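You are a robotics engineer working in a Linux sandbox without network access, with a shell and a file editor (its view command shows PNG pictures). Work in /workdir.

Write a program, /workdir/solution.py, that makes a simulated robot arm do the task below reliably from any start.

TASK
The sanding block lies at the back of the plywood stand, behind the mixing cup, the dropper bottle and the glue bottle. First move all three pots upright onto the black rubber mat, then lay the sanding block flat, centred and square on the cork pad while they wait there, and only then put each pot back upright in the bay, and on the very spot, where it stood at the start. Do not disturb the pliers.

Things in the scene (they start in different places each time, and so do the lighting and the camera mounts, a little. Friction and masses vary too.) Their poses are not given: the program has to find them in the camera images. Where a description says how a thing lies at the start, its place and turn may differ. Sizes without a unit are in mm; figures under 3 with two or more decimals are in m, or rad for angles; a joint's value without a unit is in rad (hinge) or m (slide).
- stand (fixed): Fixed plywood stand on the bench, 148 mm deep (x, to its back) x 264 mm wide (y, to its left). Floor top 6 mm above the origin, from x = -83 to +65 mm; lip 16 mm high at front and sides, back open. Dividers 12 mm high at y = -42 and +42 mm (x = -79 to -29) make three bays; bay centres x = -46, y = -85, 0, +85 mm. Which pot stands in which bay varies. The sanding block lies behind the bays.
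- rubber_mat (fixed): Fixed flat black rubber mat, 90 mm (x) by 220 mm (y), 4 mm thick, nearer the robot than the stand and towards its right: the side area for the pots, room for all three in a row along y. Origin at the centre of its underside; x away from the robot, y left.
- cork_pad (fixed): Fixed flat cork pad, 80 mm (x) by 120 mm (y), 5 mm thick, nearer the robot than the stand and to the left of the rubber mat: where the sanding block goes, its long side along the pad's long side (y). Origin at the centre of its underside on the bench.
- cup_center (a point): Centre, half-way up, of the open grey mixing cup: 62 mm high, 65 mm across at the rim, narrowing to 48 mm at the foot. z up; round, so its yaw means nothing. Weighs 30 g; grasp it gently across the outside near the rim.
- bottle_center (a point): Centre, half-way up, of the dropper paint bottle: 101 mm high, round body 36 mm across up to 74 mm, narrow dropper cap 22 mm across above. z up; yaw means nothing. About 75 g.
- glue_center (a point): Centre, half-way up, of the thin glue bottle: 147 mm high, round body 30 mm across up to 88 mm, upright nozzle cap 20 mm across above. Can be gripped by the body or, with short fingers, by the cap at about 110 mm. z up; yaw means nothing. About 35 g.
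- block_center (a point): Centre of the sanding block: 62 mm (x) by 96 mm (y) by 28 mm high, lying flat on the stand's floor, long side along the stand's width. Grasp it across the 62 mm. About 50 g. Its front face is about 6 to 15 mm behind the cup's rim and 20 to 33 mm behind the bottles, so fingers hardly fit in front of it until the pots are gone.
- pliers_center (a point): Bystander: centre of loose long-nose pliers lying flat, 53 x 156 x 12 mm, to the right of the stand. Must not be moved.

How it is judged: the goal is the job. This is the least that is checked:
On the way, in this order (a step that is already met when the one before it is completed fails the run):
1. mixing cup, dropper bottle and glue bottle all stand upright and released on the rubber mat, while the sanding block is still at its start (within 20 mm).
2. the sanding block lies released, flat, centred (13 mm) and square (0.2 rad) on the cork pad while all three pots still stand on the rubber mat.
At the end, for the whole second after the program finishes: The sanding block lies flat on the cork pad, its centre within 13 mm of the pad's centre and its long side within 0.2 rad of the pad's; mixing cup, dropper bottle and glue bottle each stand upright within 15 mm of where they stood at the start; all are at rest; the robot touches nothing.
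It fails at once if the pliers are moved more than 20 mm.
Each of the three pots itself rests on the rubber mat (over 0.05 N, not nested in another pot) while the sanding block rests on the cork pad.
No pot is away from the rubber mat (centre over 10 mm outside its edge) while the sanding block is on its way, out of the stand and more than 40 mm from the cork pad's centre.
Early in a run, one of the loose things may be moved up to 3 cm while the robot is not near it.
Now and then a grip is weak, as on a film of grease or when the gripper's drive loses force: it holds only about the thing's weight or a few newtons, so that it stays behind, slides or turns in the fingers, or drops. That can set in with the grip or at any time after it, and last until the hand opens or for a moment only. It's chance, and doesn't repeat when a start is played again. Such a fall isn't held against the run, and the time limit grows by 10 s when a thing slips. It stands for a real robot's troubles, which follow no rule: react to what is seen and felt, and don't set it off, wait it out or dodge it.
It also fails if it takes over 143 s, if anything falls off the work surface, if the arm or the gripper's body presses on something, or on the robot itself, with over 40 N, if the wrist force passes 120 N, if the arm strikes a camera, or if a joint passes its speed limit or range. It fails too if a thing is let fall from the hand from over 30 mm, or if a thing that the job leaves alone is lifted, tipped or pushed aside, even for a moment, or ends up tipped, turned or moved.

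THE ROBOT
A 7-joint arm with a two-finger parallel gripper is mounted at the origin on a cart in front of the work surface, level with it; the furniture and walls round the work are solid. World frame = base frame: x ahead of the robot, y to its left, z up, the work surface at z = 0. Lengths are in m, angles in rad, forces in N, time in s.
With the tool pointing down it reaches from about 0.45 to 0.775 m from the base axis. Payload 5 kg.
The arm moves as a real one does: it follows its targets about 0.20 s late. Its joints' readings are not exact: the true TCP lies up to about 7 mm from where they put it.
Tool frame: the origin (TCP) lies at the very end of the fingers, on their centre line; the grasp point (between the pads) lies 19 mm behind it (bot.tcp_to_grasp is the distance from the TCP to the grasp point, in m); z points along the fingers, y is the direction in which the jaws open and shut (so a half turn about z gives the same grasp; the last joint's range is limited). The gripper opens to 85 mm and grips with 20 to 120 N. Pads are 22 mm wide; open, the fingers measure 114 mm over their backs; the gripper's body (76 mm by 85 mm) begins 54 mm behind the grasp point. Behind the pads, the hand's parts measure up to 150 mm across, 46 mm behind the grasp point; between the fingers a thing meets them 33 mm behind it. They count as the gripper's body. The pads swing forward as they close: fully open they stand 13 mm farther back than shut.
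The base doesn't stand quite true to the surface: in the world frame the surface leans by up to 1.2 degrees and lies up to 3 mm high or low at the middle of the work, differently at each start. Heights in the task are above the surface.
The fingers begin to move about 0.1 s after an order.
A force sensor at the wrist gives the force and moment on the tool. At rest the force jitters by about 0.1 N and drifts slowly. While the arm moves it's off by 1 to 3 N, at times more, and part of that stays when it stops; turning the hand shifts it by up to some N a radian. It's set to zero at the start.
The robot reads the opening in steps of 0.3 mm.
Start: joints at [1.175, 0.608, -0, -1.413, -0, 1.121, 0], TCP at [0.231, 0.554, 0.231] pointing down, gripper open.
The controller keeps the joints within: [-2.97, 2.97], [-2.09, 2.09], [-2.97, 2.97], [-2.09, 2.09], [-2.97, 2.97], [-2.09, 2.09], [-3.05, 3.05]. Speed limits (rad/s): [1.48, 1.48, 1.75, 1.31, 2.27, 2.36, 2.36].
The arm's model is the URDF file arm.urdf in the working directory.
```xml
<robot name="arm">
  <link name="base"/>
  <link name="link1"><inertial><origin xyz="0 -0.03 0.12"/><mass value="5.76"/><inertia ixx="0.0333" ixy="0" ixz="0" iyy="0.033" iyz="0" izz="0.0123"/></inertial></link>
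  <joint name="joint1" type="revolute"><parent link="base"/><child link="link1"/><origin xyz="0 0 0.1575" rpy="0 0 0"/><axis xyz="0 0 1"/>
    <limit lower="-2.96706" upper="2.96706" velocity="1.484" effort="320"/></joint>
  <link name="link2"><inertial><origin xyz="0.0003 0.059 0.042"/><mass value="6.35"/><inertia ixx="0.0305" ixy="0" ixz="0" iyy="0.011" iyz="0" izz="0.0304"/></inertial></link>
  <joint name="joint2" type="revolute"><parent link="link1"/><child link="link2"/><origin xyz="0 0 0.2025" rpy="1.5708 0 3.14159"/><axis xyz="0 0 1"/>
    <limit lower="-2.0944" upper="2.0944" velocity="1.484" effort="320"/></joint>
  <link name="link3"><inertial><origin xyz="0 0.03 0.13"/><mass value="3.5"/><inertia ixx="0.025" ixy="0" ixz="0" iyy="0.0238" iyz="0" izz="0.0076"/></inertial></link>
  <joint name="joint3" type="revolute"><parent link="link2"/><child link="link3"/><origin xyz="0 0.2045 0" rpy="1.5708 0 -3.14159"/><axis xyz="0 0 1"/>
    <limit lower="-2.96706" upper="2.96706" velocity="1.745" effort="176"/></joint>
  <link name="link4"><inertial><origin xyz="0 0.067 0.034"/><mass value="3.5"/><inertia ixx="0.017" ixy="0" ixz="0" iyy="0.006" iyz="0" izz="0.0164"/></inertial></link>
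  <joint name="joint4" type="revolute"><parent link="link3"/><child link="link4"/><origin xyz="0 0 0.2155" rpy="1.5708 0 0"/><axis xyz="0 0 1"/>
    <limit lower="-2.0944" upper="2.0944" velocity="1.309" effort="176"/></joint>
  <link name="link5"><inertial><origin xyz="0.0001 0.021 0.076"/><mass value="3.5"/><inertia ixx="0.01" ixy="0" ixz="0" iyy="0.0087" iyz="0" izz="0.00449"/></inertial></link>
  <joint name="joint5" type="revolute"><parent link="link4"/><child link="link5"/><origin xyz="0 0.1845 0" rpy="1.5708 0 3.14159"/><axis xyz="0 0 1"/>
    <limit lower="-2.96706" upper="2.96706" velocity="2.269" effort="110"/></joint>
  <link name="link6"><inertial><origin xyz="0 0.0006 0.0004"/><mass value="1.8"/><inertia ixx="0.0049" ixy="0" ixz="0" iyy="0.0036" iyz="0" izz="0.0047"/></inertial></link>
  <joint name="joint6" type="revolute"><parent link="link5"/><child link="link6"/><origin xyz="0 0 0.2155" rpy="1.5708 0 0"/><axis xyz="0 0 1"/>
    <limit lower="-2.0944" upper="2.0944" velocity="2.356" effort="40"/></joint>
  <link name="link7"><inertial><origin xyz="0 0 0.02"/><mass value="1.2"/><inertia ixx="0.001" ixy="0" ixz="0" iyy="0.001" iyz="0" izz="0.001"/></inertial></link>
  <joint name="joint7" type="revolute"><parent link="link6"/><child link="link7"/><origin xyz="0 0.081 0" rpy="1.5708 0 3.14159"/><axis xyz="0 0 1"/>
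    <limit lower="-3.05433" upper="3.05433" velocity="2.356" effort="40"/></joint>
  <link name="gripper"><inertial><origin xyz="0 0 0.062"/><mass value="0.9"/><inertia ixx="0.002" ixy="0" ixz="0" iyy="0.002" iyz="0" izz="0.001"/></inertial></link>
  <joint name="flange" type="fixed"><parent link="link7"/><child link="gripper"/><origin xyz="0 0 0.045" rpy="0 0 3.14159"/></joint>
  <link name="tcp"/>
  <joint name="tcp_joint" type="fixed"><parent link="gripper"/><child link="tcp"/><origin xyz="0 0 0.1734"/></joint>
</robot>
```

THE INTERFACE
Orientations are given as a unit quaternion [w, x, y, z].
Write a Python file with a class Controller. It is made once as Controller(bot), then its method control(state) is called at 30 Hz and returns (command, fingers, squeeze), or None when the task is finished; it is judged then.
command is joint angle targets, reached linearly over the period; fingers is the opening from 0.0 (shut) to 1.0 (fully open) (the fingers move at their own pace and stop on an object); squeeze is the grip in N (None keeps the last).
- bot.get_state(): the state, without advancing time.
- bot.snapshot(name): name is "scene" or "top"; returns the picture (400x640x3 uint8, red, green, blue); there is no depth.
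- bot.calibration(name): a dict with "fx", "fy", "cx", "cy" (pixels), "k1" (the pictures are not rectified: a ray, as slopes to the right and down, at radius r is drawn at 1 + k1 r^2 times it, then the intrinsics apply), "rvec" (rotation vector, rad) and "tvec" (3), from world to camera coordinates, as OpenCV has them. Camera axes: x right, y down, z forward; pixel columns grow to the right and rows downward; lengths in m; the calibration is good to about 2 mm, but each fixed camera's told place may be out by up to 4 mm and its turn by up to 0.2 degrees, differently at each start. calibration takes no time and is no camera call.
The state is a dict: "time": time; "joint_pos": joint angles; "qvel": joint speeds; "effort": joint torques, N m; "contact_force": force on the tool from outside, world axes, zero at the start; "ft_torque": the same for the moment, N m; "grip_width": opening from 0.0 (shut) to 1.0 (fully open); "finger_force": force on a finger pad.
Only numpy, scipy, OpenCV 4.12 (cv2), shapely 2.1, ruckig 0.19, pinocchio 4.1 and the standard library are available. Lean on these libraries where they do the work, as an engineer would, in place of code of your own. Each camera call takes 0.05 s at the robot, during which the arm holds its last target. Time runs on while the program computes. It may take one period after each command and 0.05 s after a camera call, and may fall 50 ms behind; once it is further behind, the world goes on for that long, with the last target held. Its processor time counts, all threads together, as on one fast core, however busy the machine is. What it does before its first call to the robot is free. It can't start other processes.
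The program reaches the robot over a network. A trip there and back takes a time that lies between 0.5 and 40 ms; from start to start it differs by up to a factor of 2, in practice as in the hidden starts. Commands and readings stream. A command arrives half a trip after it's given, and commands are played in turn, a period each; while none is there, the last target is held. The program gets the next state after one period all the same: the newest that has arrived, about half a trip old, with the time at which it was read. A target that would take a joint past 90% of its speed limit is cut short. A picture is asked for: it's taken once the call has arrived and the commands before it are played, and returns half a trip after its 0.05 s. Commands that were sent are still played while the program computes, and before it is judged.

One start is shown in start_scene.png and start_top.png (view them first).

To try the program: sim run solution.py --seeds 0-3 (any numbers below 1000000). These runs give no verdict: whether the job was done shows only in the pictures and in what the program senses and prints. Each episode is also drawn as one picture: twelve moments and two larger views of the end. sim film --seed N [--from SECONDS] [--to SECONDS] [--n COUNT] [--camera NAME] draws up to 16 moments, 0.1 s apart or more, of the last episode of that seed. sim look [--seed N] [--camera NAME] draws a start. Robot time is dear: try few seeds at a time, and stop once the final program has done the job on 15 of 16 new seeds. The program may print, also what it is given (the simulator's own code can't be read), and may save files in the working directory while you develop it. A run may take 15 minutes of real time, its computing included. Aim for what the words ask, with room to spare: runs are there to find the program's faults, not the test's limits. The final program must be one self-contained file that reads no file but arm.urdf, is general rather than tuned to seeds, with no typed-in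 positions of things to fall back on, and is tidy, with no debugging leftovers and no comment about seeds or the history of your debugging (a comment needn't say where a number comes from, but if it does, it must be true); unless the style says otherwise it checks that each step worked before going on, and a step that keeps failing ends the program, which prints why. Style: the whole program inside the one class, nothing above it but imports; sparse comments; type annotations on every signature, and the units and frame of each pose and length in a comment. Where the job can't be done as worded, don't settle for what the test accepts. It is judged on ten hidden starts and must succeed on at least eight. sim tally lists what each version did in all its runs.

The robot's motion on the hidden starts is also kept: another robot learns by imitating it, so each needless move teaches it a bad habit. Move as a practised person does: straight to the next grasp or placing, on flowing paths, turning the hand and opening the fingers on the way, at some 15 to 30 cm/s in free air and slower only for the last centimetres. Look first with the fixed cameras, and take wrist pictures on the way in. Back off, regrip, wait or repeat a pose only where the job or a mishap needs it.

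View /workdir/start_scene.png

View /workdir/start_top.png

```bash
cd /workdir; ls -la; sim --help; sim run --help; sim look --help; sim film --help; nproc; python3 -V
```

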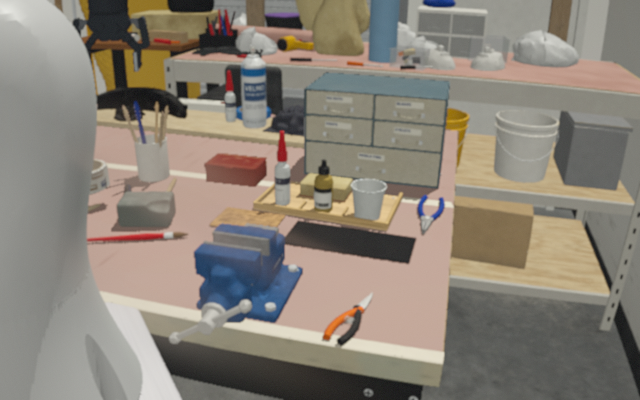

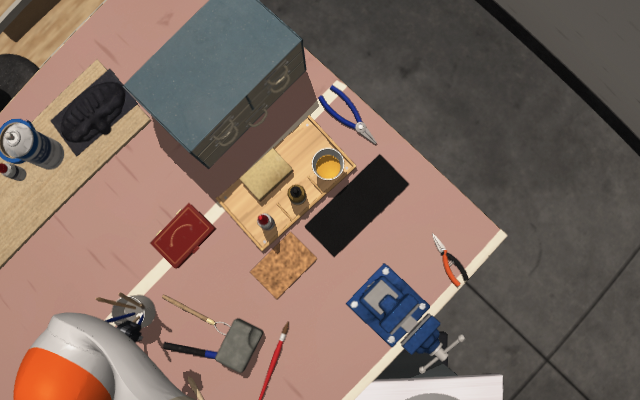

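```text
total 656
drwxr-xr-x  3 agent agent   4096 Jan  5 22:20 .
drwxr-xr-x 23 root  root    4096 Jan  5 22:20 ..
-rw-r--r--  1 agent agent   3293 Jan  1  1970 arm.urdf
drwxr-xr-x  2 agent agent   4096 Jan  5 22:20 pics
-rw-r--r--  1 agent agent 330468 Jan  1  1970 start_scene.png
-rw-r--r--  1 agent agent 321013 Jan  1  1970 start_top.png
usage: sim [-h] {run,look,film,tally} ...

positional arguments:
  {run,look,film,tally}

options:
  -h, --help            show this help message and exit
usage: sim run [-h] [--seeds SEEDS] [--film] program

positional arguments:
  program

options:
  -h, --help     show this help message and exit
  --seeds SEEDS
  --film
usage: sim look [-h] [--seed SEED] [--camera CAMERA]

options:
  -h, --help       show this help message and exit
  --seed SEED
  --camera CAMERA
usage: sim film [-h] [--seed SEED] [--from START] [--to STOP] [--n N]
                [--camera CAMERA]

options:
  -h, --help       show this help message and exit
  --seed SEED
  --from START
  --to STOP
  --n N
  --camera CAMERA
4
Python 3.13.15
```

```bash
cd /workdir; mkdir -p data; cat > probe.py <<'E'
import numpy as np, pickle, os, time
class Controller:
    def __init__(self, bot):
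        self.bot=bot
    def control(self, s):
        b=self.bot
        d={n:(b.snapshot(n),b.calibration(n)) for n in ("scene","top")}
        d['top2']=b.snapshot('top')
        print(s, d['scene'][1], d['top'][1], b.tcp_to_grasp, [a for a in dir(b) if not a.startswith('_')])
        name='data/p_%d.pkl'%time.time_ns()
        pickle.dump(d,open(name,'wb')); print(name)
        return None
E
time sim run probe.py --seeds 0-7; ls data pics; sim look --seed 1
```

```text
seed 0: ran (1.52 s)
  peaks (forces smoothed over 0.04 s; joint_speed as a share of its limit): {'wrist_N': 0.03, 'joint_speed': 0.0}
  printed:
    {'time': 0.0, 'joint_pos': array([ 1.17499779e+00,  6.07798928e-01,  4.38403519e-06, -1.41319875e+00,
           -8.82109784e-08,  1.12059343e+00,  4.29611866e-06]), 'qvel': array([-0.00323202, -0.00151857, -0.00285371, -0.00048101,  0.00162065,
            0.00454889,  0.00032145]), 'effort': array([-2.88988747e-01, -5.84184330e+01, -5.14186347e-01,  2.38124947e+01,
           -6.45587580e-01,  2.29053192e-02,  4.23848581e-03]), 'contact_force': array([0., 0., 0.]), 'ft_torque': array([-0.00172556, -0.00111616, -0.00259552]), 'finger_force': 0.0, 'grip_width': 1.001463700234192} {'fx': 540.3160856105162, 'fy': 540.3160856105162, 'cx': 323.4263697272982, 'cy': 189.5381481910464, 'k1': -0.1632057645173334, 'rvec': array([ 1.85128234, -0.56200398,  0.34446165]), 'tvec': array([-0.32805017,  0.23738042,  0.57166122])} {'fx': 668.7063646716035, 'fy': 668.7063646716035, 'cx': 321.4195843195147, 'cy': 186.21140813676712, 'k1': -0.27549985581427816, 'rvec': array([ 2.16927037, -2.16142074,  0.09891219]), 'tvec': array([0.22888113, 0.54920617, 1.33598674])} 0.0187 ['MotionError', 'calibration', 'get_state', 'snapshot', 'tcp_to_grasp']
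    data/p_1799187765000206382.pkl
seed 1: ran (1.51 s)
  peaks (forces smoothed over 0.04 s; joint_speed as a share of its limit): {'wrist_N': 0.03, 'joint_speed': 0.0}
  printed:
    {'time': 0.0, 'joint_pos': array([ 1.17500040e+00,  6.07801488e-01,  5.20311073e-07, -1.41320133e+00,
            7.12189490e-07,  1.12060056e+00, -1.04909713e-06]), 'qvel': array([-0.00275847, -0.000179  ,  0.00352956,  0.00264644,  0.00190854,
            0.00208994,  0.00142764]), 'effort': array([-8.89230112e-01, -5.77937885e+01, -7.88348912e-01,  2.40636781e+01,
           -6.72877994e-01, -2.35229340e-02,  4.18988106e-03]), 'contact_force': array([0., 0., 0.]), 'ft_torque': array([ 0.00256128, -0.0058601 ,  0.00173377]), 'finger_force': 0.0, 'grip_width': 1.001463700234192} {'fx': 540.3160856105162, 'fy': 540.3160856105162, 'cx': 323.4263697272982, 'cy': 189.5381481910464, 'k1': -0.1632057645173334, 'rvec': array([ 1.87752898, -0.56100091,  0.36120258]), 'tvec': array([-0.34440029,  0.24807305,  0.55082283])} {'fx': 668.7063646716035, 'fy': 668.7063646716035, 'cx': 321.4195843195147, 'cy': 186.21140813676712, 'k1': -0.27549985581427816, 'rvec': array([ 2.17427745, -2.21595135,  0.07480109]), 'tvec': array([0.22081982, 0.51346493, 1.35592684])} 0.0187 ['MotionError', 'calibration', 'get_state', 'snapshot', 'tcp_to_grasp']
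    data/p_1799187764945428683.pkl
seed 2: ran (1.52 s)
  peaks (forces smoothed over 0.04 s; joint_speed as a share of its limit): {'wrist_N': 0.04, 'joint_speed': 0.0}
  printed:
    {'time': 0.0, 'joint_pos': array([ 1.17500400e+00,  6.07801516e-01,  2.25966326e-06, -1.41319894e+00,
           -2.20756614e-06,  1.12060274e+00,  6.35239508e-07]), 'qvel': array([ 0.00212894,  0.00073384,  0.00175173, -0.00288334,  0.0016384 ,
            0.00063273,  0.0004361 ]), 'effort': array([-1.41880404e-01, -5.85572062e+01, -4.50921732e-01,  2.37531102e+01,
           -6.36676819e-01,  3.44528767e-02, -6.87119825e-04]), 'contact_force': array([0., 0., 0.]), 'ft_torque': array([ 0.00064505,  0.00336527, -0.00183285]), 'finger_force': 0.0, 'grip_width': 1.001463700234192} {'fx': 540.3160856105162, 'fy': 540.3160856105162, 'cx': 323.4263697272982, 'cy': 189.5381481910464, 'k1': -0.1632057645173334, 'rvec': array([ 1.86938137, -0.53958209,  0.37559727]), 'tvec': array([-0.3388075 ,  0.2224288 ,  0.57635984])} {'fx': 668.7063646716035, 'fy': 668.7063646716035, 'cx': 321.4195843195147, 'cy': 186.21140813676712, 'k1': -0.27549985581427816, 'rvec': array([ 2.12908023, -2.19381297,  0.08915283]), 'tvec': array([0.23392437, 0.52455439, 1.35640611])} 0.0187 ['MotionError', 'calibration', 'get_state', 'snapshot', 'tcp_to_grasp']
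    data/p_1799187764840196197.pkl
seed 3: ran (1.52 s)
  peaks (forces smoothed over 0.04 s; joint_speed as a share of its limit): {'wrist_N': 0.03, 'joint_speed': 0.0}
  printed:
    {'time': 0.0, 'joint_pos': array([ 1.17500130e+00,  6.07800959e-01, -4.43243653e-07, -1.41319933e+00,
            4.38129626e-06,  1.12059918e+00,  1.56214711e-06]), 'qvel': array([ 3.85506847e-04,  1.82843379e-03, -6.05084889e-04, -1.46837826e-03,
            2.59266823e-05, -2.13109654e-03,  1.85774876e-05]), 'effort': array([ 9.21079474e-01, -5.85055567e+01,  5.89829708e-02,  2.37650690e+01,
           -5.91585300e-01,  3.35314176e-02,  5.16059042e-03]), 'contact_force': array([0., 0., 0.]), 'ft_torque': array([-0.00170465, -0.00236976, -0.00362378]), 'finger_force': 0.0, 'grip_width': 1.001463700234192} {'fx': 540.3160856105162, 'fy': 540.3160856105162, 'cx': 323.4263697272982, 'cy': 189.5381481910464, 'k1': -0.1632057645173334, 'rvec': array([ 1.87238104, -0.4889986 ,  0.39760813]), 'tvec': array([-0.33695715,  0.22035507,  0.56456841])} {'fx': 668.7063646716035, 'fy': 668.7063646716035, 'cx': 321.4195843195147, 'cy': 186.21140813676712, 'k1': -0.27549985581427816, 'rvec': array([ 2.14934249, -2.17739118,  0.10133921]), 'tvec': array([0.22643037, 0.5249259 , 1.34821767])} 0.0187 ['MotionError', 'calibration', 'get_state', 'snapshot', 'tcp_to_grasp']
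    data/p_1799187764982729439.pkl
seed 4: ran (1.5 s)
  peaks (forces smoothed over 0.04 s; joint_speed as a share of its limit): {'wrist_N': 0.02, 'joint_speed': 0.0}
  printed:
    {'time': 0.0, 'joint_pos': array([ 1.17500104e+00,  6.07801598e-01,  1.55004313e-06, -1.41319714e+00,
            1.23254386e-06,  1.12059894e+00, -4.36369792e-06]), 'qvel': array([-6.81667145e-04, -1.69177387e-03, -1.73167658e-03,  2.07739367e-04,
            1.48469251e-03, -6.20788304e-04, -5.64421864e-05]), 'effort': array([-5.76035196e-01, -5.77901325e+01, -6.44544996e-01,  2.40662265e+01,
           -6.64591194e-01, -2.01320420e-02, -1.86244967e-03]), 'contact_force': array([0., 0., 0.]), 'ft_torque': array([ 0.00673088, -0.0048344 ,  0.00722819]), 'finger_force': 0.0, 'grip_width': 1.001463700234192} {'fx': 540.3160856105162, 'fy': 540.3160856105162, 'cx': 323.4263697272982, 'cy': 189.5381481910464, 'k1': -0.1632057645173334, 'rvec': array([ 1.91116329, -0.56065549,  0.36527455]), 'tvec': array([-0.34213803,  0.24766876,  0.56551896])} {'fx': 668.7063646716035, 'fy': 668.7063646716035, 'cx': 321.4195843195147, 'cy': 186.21140813676712, 'k1': -0.27549985581427816, 'rvec': array([ 2.1458188 , -2.21339705,  0.11169934]), 'tvec': array([0.22538752, 0.54856355, 1.34014209])} 0.0187 ['MotionError', 'calibration', 'get_state', 'snapshot', 'tcp_to_grasp']
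    data/p_1799187769907918882.pkl
seed 5: ran (1.52 s)
  peaks (forces smoothed over 0.04 s; joint_speed as a share of its limit): {'wrist_N': 0.03, 'joint_speed': 0.0}
  printed:
    {'time': 0.0, 'joint_pos': array([ 1.17500171e+00,  6.07798768e-01,  8.22819452e-07, -1.41320357e+00,
            1.68710643e-06,  1.12059551e+00, -5.11294207e-06]), 'qvel': array([-0.00156651, -0.00288332,  0.00073289, -0.00014731,  0.00178794,
           -0.00447129, -0.00193383]), 'effort': array([-4.19643412e-01, -5.86143257e+01, -5.82283687e-01,  2.37241608e+01,
           -6.51448244e-01,  3.78208676e-02,  6.14245856e-03]), 'contact_force': array([0., 0., 0.]), 'ft_torque': array([-0.00056884,  0.0015226 ,  0.00244074]), 'finger_force': 0.0, 'grip_width': 1.001463700234192} {'fx': 540.3160856105162, 'fy': 540.3160856105162, 'cx': 323.4263697272982, 'cy': 189.5381481910464, 'k1': -0.1632057645173334, 'rvec': array([ 1.825586  , -0.56659175,  0.37528038]), 'tvec': array([-0.33419335,  0.25242786,  0.53349074])} {'fx': 668.7063646716035, 'fy': 668.7063646716035, 'cx': 321.4195843195147, 'cy': 186.21140813676712, 'k1': -0.27549985581427816, 'rvec': array([ 2.13825211, -2.17992599,  0.10119632]), 'tvec': array([0.2253658 , 0.53419725, 1.35380365])} 0.0187 ['MotionError', 'calibration', 'get_state', 'snapshot', 'tcp_to_grasp']
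    data/p_1799187769701053694.pkl
seed 6: ran (1.5 s)
  peaks (forces smoothed over 0.04 s; joint_speed as a share of its limit): {'wrist_N': 0.04, 'joint_speed': 0.0}
  printed:
    {'time': 0.0, 'joint_pos': array([ 1.17499752e+00,  6.07798177e-01,  7.24234779e-07, -1.41320055e+00,
           -3.25476950e-06,  1.12060231e+00, -3.76848653e-07]), 'qvel': array([ 0.00015433, -0.0017227 , -0.00127135,  0.00051539,  0.00095537,
           -0.00093203,  0.0001585 ]), 'effort': array([-8.55785092e-01, -5.79765901e+01, -7.79475522e-01,  2.39888177e+01,
           -6.77936971e-01, -8.68388936e-03,  9.48055051e-04]), 'contact_force': array([0., 0., 0.]), 'ft_torque': array([0.00296121, 0.00107762, 0.00137343]), 'finger_force': 0.0, 'grip_width': 1.001463700234192} {'fx': 540.3160856105162, 'fy': 540.3160856105162, 'cx': 323.4263697272982, 'cy': 189.5381481910464, 'k1': -0.1632057645173334, 'rvec': array([ 1.87510377, -0.57355191,  0.3454369 ]), 'tvec': array([-0.33476009,  0.27185854,  0.55441381])} {'fx': 668.7063646716035, 'fy': 668.7063646716035, 'cx': 321.4195843195147, 'cy': 186.21140813676712, 'k1': -0.27549985581427816, 'rvec': array([ 2.20129461, -2.15192469,  0.07809959]), 'tvec': array([0.19736368, 0.53307082, 1.37164802])} 0.0187 ['MotionError', 'calibration', 'get_state', 'snapshot', 'tcp_to_grasp']
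    data/p_1799187769776554968.pkl
seed 7: ran (1.5 s)
  peaks (forces smoothed over 0.04 s; joint_speed as a share of its limit): {'wrist_N': 0.03, 'joint_speed': 0.0}
  printed:
    {'time': 0.0, 'joint_pos': array([ 1.17499867e+00,  6.07801677e-01,  1.47581656e-07, -1.41320448e+00,
            1.40868405e-06,  1.12059627e+00, -6.57878617e-07]), 'qvel': array([ 7.38113432e-05,  2.36028182e-04,  2.72245023e-03, -2.00487588e-03,
            8.94167677e-04,  1.39810505e-03, -1.09856442e-03]), 'effort': array([ 1.29493528e-01, -5.87117864e+01, -3.31457299e-01,  2.36942979e+01,
           -6.26714636e-01,  4.13276749e-02,  4.58502375e-03]), 'contact_force': array([0., 0., 0.]), 'ft_torque': array([-0.00361467,  0.00242069,  0.0065578 ]), 'finger_force': 0.0, 'grip_width': 1.001463700234192} {'fx': 540.3160856105162, 'fy': 540.3160856105162, 'cx': 323.4263697272982, 'cy': 189.5381481910464, 'k1': -0.1632057645173334, 'rvec': array([ 1.8159059 , -0.56929898,  0.39300285]), 'tvec': array([-0.33504956,  0.24112158,  0.55329215])} {'fx': 668.7063646716035, 'fy': 668.7063646716035, 'cx': 321.4195843195147, 'cy': 186.21140813676712, 'k1': -0.27549985581427816, 'rvec': array([ 2.16209239, -2.19774508,  0.11024249]), 'tvec': array([0.20284435, 0.52170494, 1.33751141])} 0.0187 ['MotionError', 'calibration', 'get_state', 'snapshot', 'tcp_to_grasp']
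    data/p_1799187770247960275.pkl
8 run
data:
p_1799187764840196197.pkl
p_1799187764945428683.pkl
p_1799187764982729439.pkl
p_1799187765000206382.pkl
p_1799187769701053694.pkl
p_1799187769776554968.pkl
p_1799187769907918882.pkl
p_1799187770247960275.pkl

pics:
picture: /workdir/pics/look_1.png

real	0m11.380s
user	0m0.023s
sys	0m0.004s
```

```bash
cd /workdir; cd data; i=0; for f in 765000206382 764945428683 764840196197 764982729439 769907918882 769701053694 769776554968 770247960275; do mv p_1799187$f.pkl s$i.pkl; i=$((i+1)); done; cd ..
cat > util.py <<'E'
import numpy as np, cv2, pickle
def load(i): return pickle.load(open(f'data/s{i}.pkl','rb'))
def proj(c,P):
    R=cv2.Rodrigues(c['rvec'])[0]; X=np.asarray(P)@R.T+c['tvec']; u=X[...,:2]/X[...,2:]
    u=u*(1+c['k1']*(u**2).sum(-1,keepdims=True)); return u*[c['fx'],c['fy']]+[c['cx'],c['cy']]
def campos(c): return -cv2.Rodrigues(c['rvec'])[0].T@c['tvec']
E
python3 -c "
from util import *
T=[];S=[]
for i in range(8):
    d=load(i); print(campos(d['top'][1]),campos(d['scene'][1]), np.std(d['top2'].astype(float)-d['top'][0]))
    T.append(cv2.resize(d['top'][0][70:330,180:440,::-1],None,fx=2,fy=2,interpolation=cv2.INTER_CUBIC))
    S.append(cv2.resize(d['scene'][0][100:290,190:470,::-1],None,fx=2.5,fy=2.5,interpolation=cv2.INTER_CUBIC))
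cv2.imwrite('pics/T.png',np.vstack([np.hstack(T[:4]),np.hstack(T[4:])]))
cv2.imwrite('pics/S.png',np.vstack([np.hstack(S[:3]),np.hstack(S[3:6]),np.hstack(S[5:])]))
d=load(0);c=d['top'][1]
xs=np.arange(1.0,0.1,-.001);ys=np.arange(0.7,-0.4,-.001)
P=np.stack(np.broadcast_arrays(xs[:,None],ys[None],0.),-1);m=proj(c,P).astype('f')
o=cv2.remap(d['top'][0],m[...,0],m[...,1],cv2.INTER_CUBIC)[...,::-1].copy()
o[::100]=255;o[:,::100]=255
cv2.imwrite('pics/O.png',o)
"
```

View /workdir/pics/T.png

View /workdir/pics/S.png

View /workdir/pics/O.png

```text
[0.41132349 0.21790856 1.3864355 ] [ 0.04546117 -0.56864474  0.40661944] 0.6981551104539523
[0.43597271 0.22340917 1.38237526] [ 0.067604   -0.54580946  0.42553417] 0.7055134608655292
[0.39266112 0.1958071  1.40612669] [ 0.03983017 -0.57175778  0.4098321 ] 0.6947277806698215
[0.38529508 0.20671478 1.39761421] [ 0.04189958 -0.55716569  0.41066384] 0.7020259783491438
[0.43108627 0.22526227 1.38243404] [ 0.06212176 -0.54177684  0.44813913] 0.7010065131133526
[0.38918989 0.19675699 1.40668358] [ 0.0514156  -0.54467687  0.40087522] 0.7099856293694015
[0.41741915 0.19681508 1.41122652] [ 0.06888673 -0.53942     0.44455228] 0.7167705187403939
[0.40200974 0.20951265 1.37722593] [ 0.02814378 -0.56560226  0.39475567] 0.7221129015856506
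```

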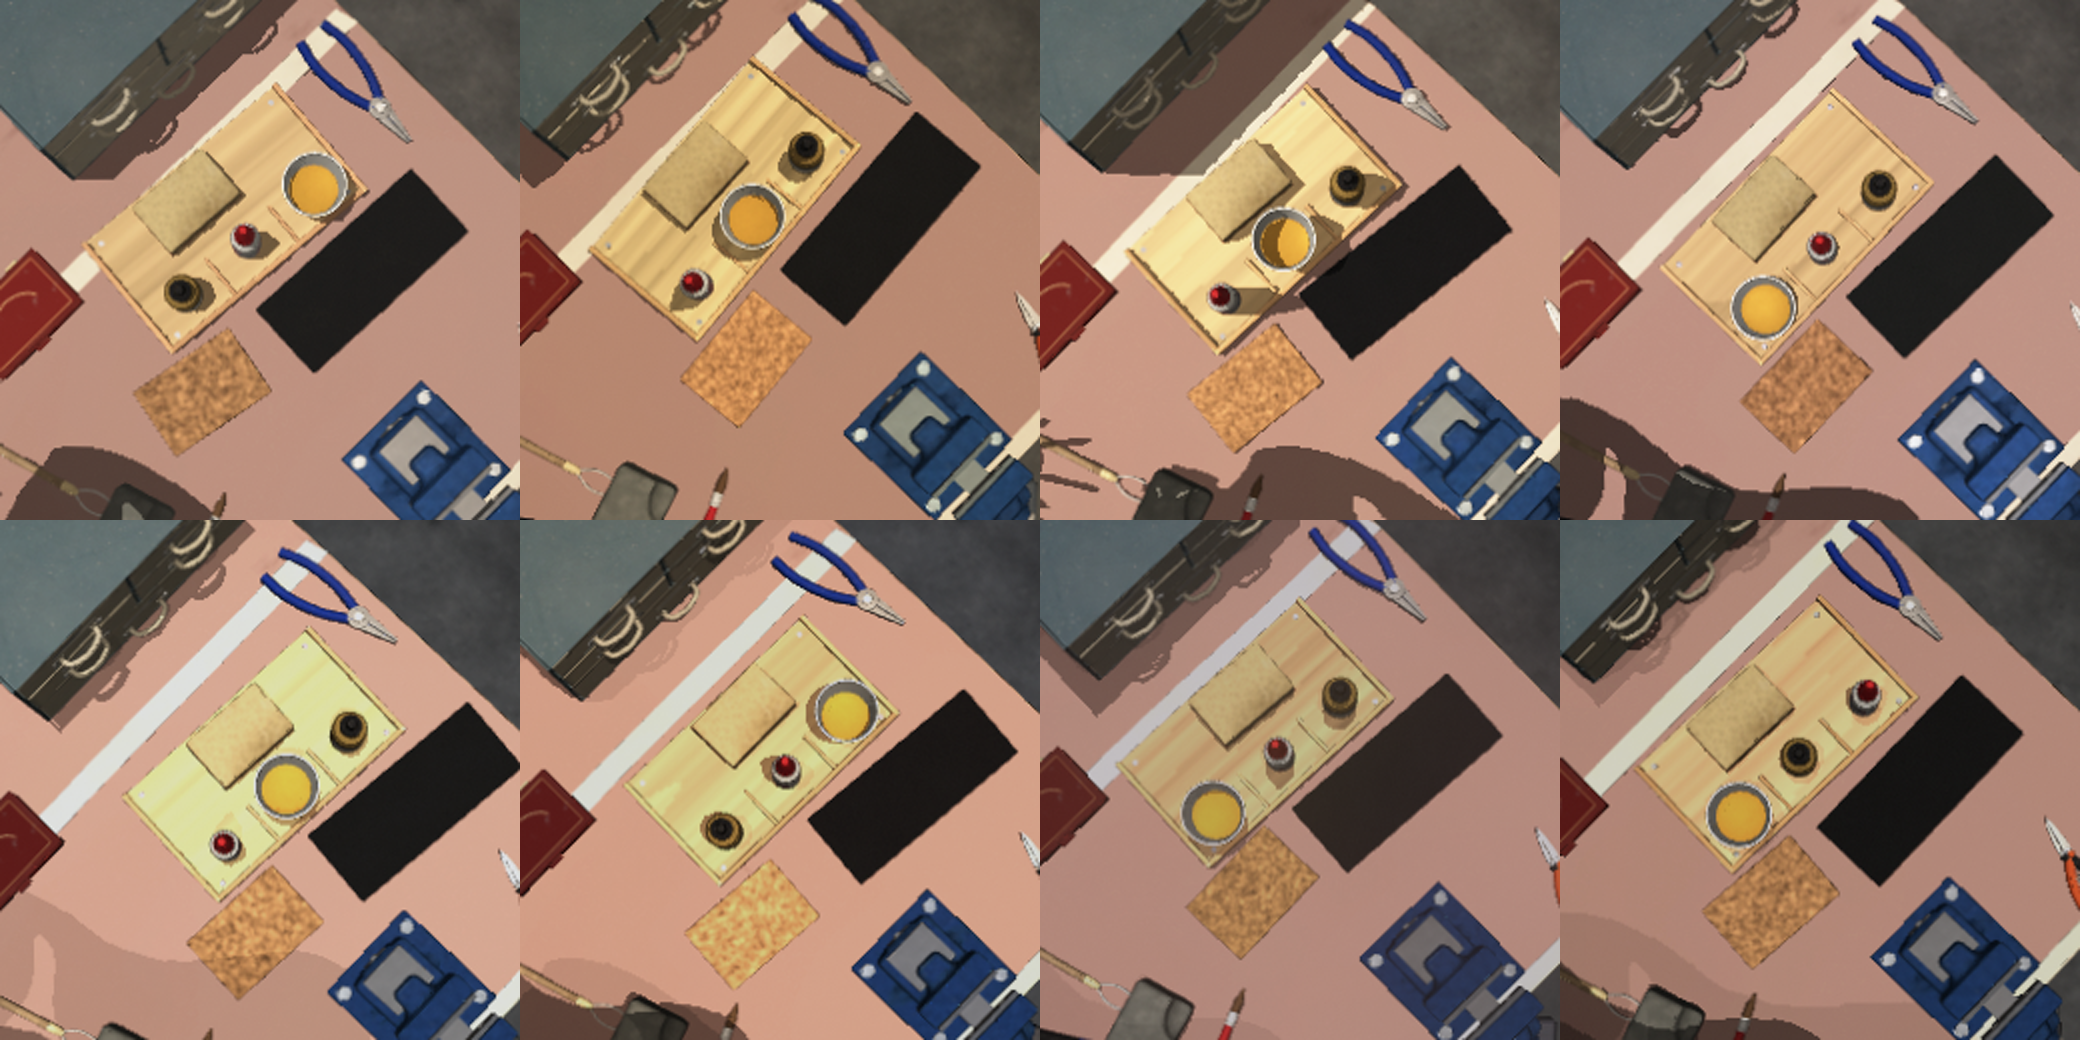

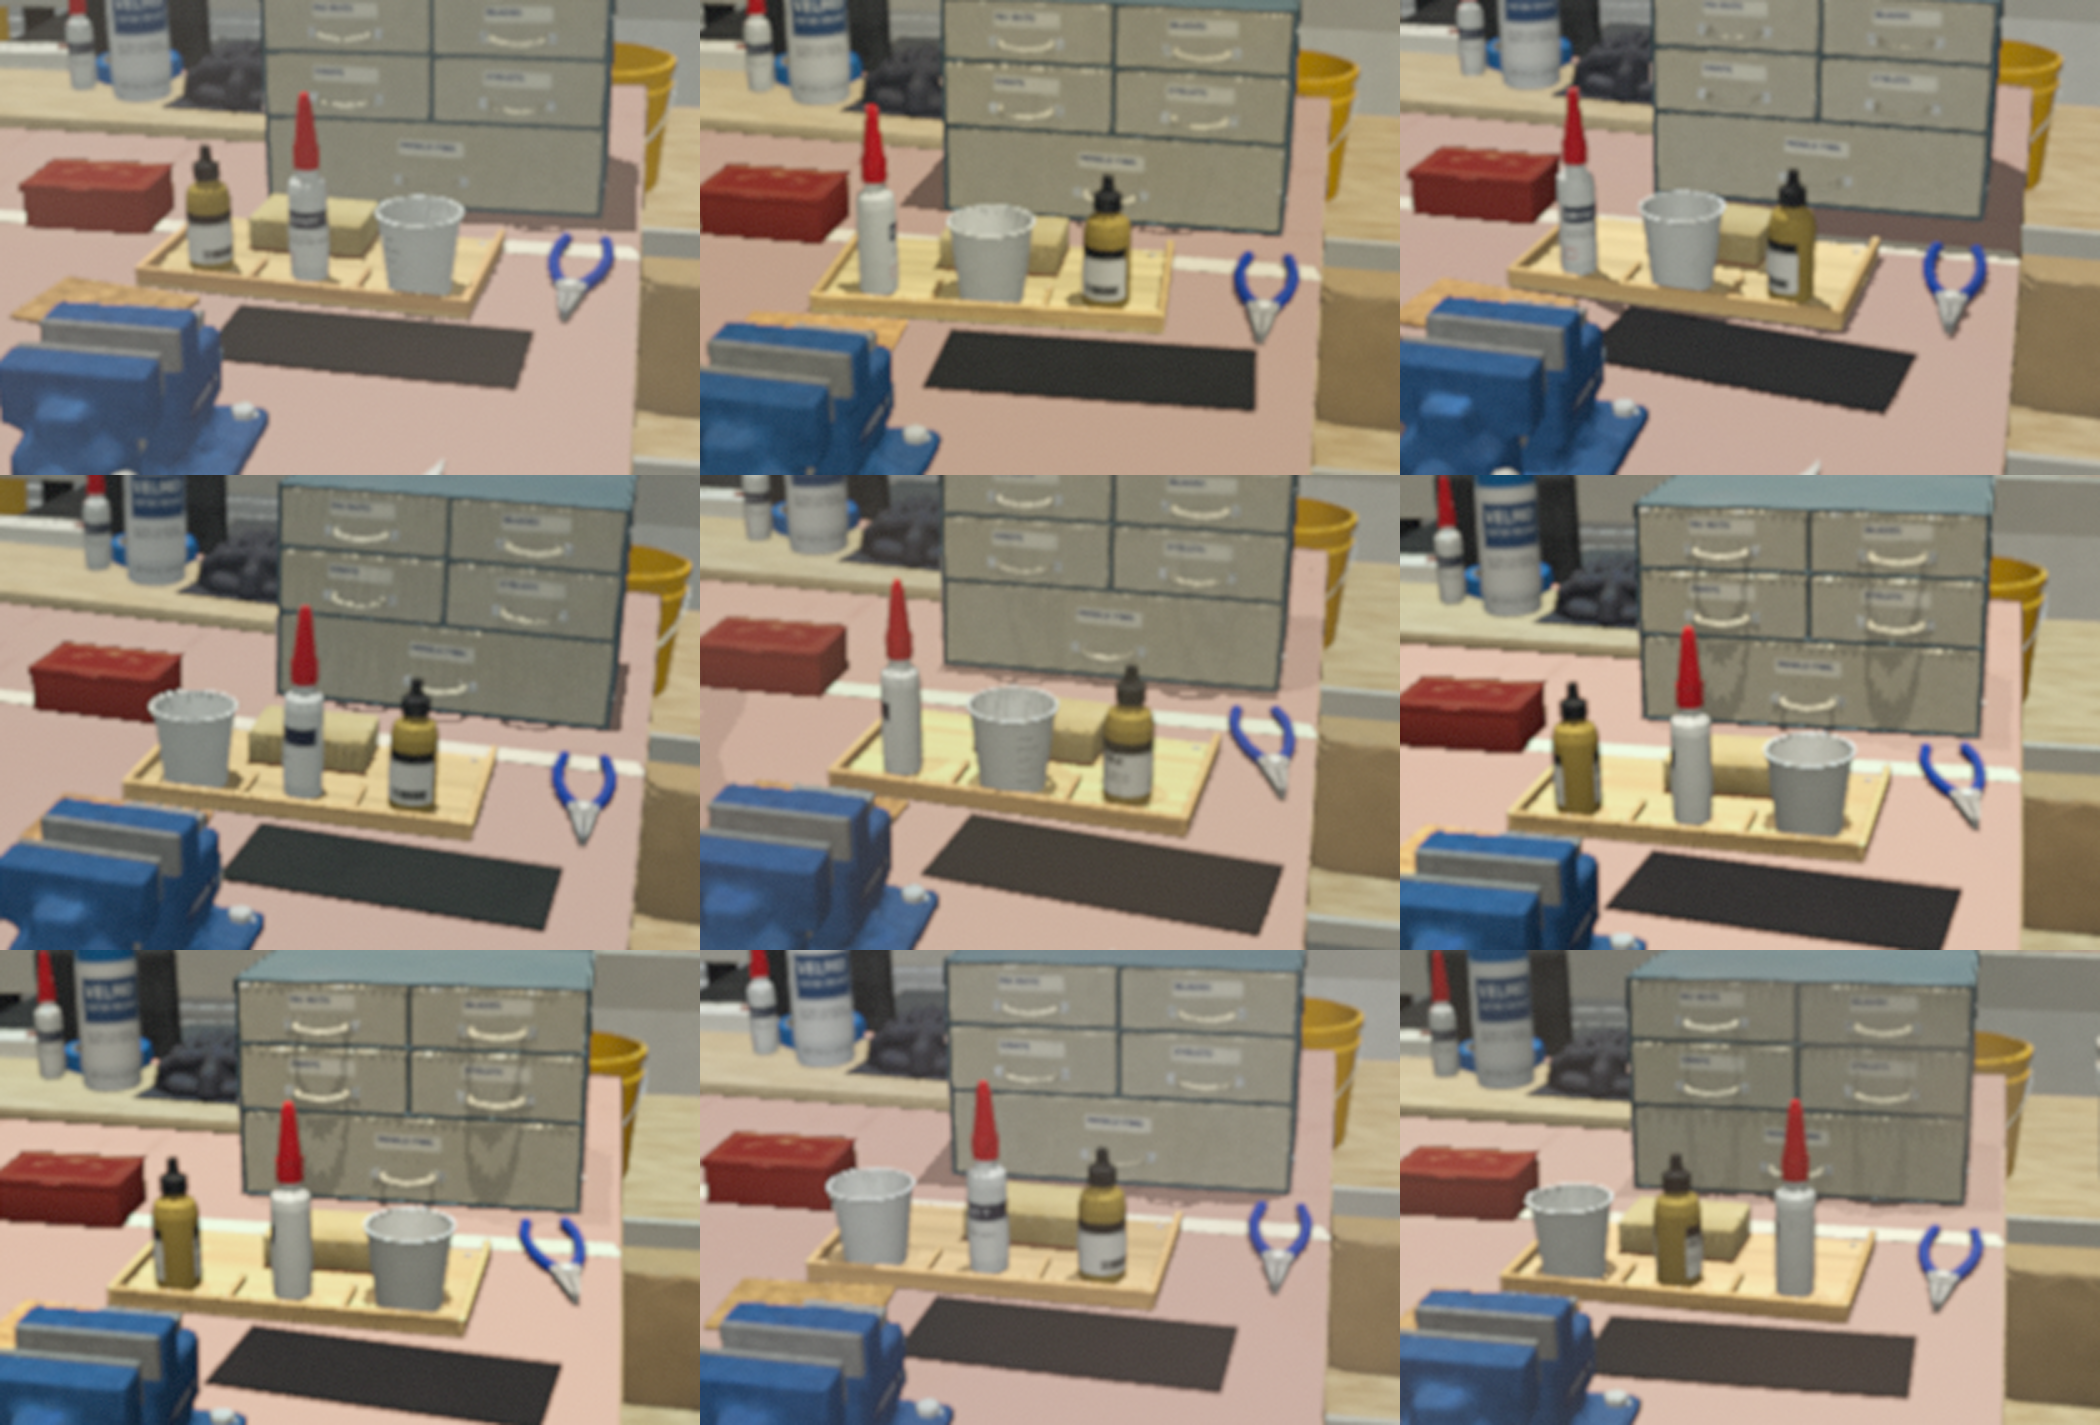

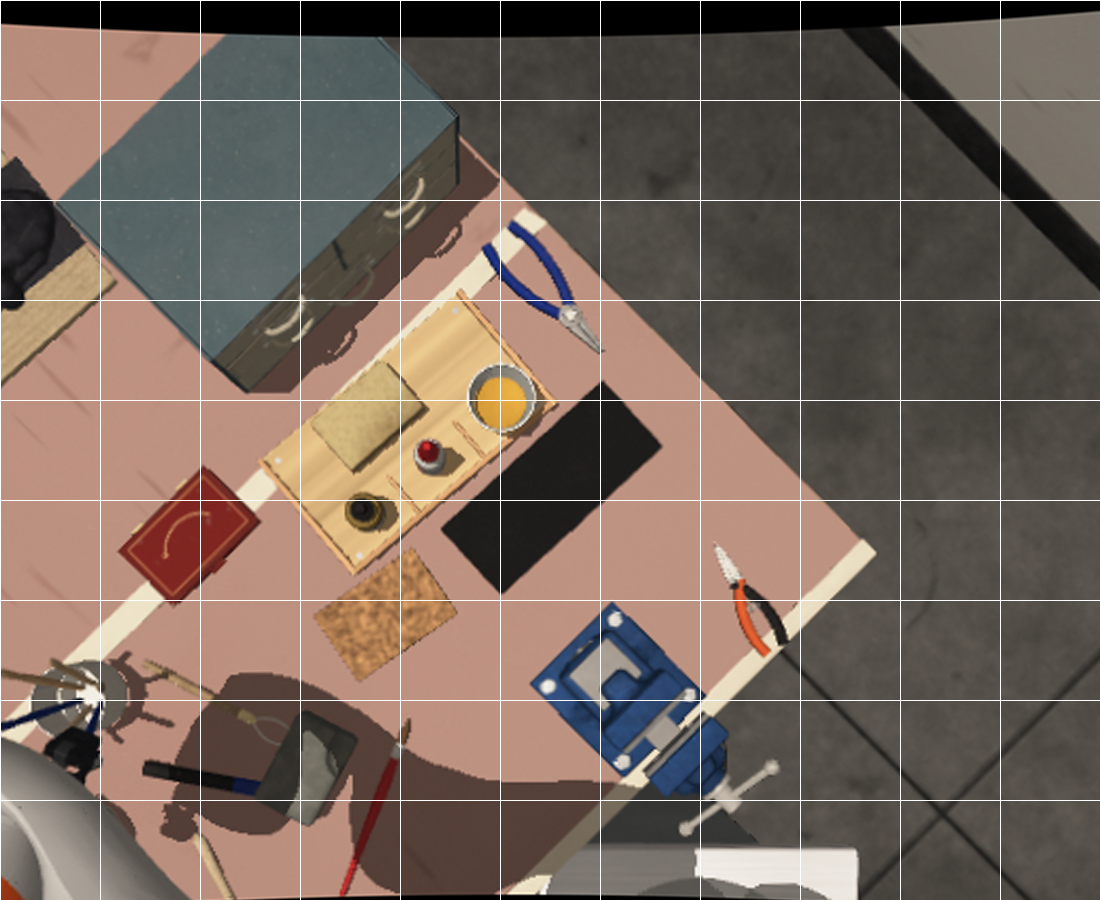

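```bash
cd /workdir; cat >> util.py <<'E'
def back(c,px,z):
    K=np.array([[c['fx'],0,c['cx']],[0,c['fy'],c['cy']],[0,0,1]])
    u=cv2.undistortPoints(np.array([[px]],float),K,np.array([c['k1'],0,0,0]))[0,0]
    R=cv2.Rodrigues(c['rvec'])[0]; d=R.T@np.r_[u,1]; o=campos(c); return o+d*(z-o[2])/d[2]
E
python3 -c "
from util import *
pts={0:[(315,184),(180,290),(244,235)],1:[(231,216),(286,149),(173,282)],3:[(204,307),(320,188),(261,244)],5:[(326,191),(201,310),(265,246)]}
rows=[];r2=[]
for i,ps in pts.items():
    d=load(i)
    for p,z in zip(ps,(.068,.095,.12)):
        X=back(d['top'][1],(p[0]/2+180-.25,p[1]/2+70-.25),z); c=d['scene'][1]
        v=X-campos(c); v[2]=0; v/=np.linalg.norm(v); r=np.array([v[1],-v[0],0])
        a=np.arange(-.045,.045,.0003); h=np.arange(.17,-.02,-.0003)
        P=np.r_[X[:2],.006]+a[None,:,None]*r+h[:,None,None]*np.array([0,0,1]); m=proj(c,P).astype('f')
        o=cv2.remap(d['scene'][0],m[...,0],m[...,1],cv2.INTER_CUBIC)[...,::-1].copy()
        for k in range(19): o[int(k*33.33),::6]=(255,0,0) if (17-k)%5 else (0,0,255)
        for k in range(9): o[::6,int(16.7+k*33.33)]=(255,0,0)
        rows.append(o)
        P=X+np.stack(np.broadcast_arrays(-a[:,None],-a[None],0.),-1);m=proj(d['top'][1],P).astype('f')
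        r2.append(cv2.remap(d['top'][0],m[...,0],m[...,1],cv2.INTER_CUBIC)[...,::-1])
cv2.imwrite('pics/Z.png',np.vstack([np.hstack(rows[:6]),np.hstack(rows[6:]),np.hstack(r2[3:9])]))
"
```

View /workdir/pics/Z.png

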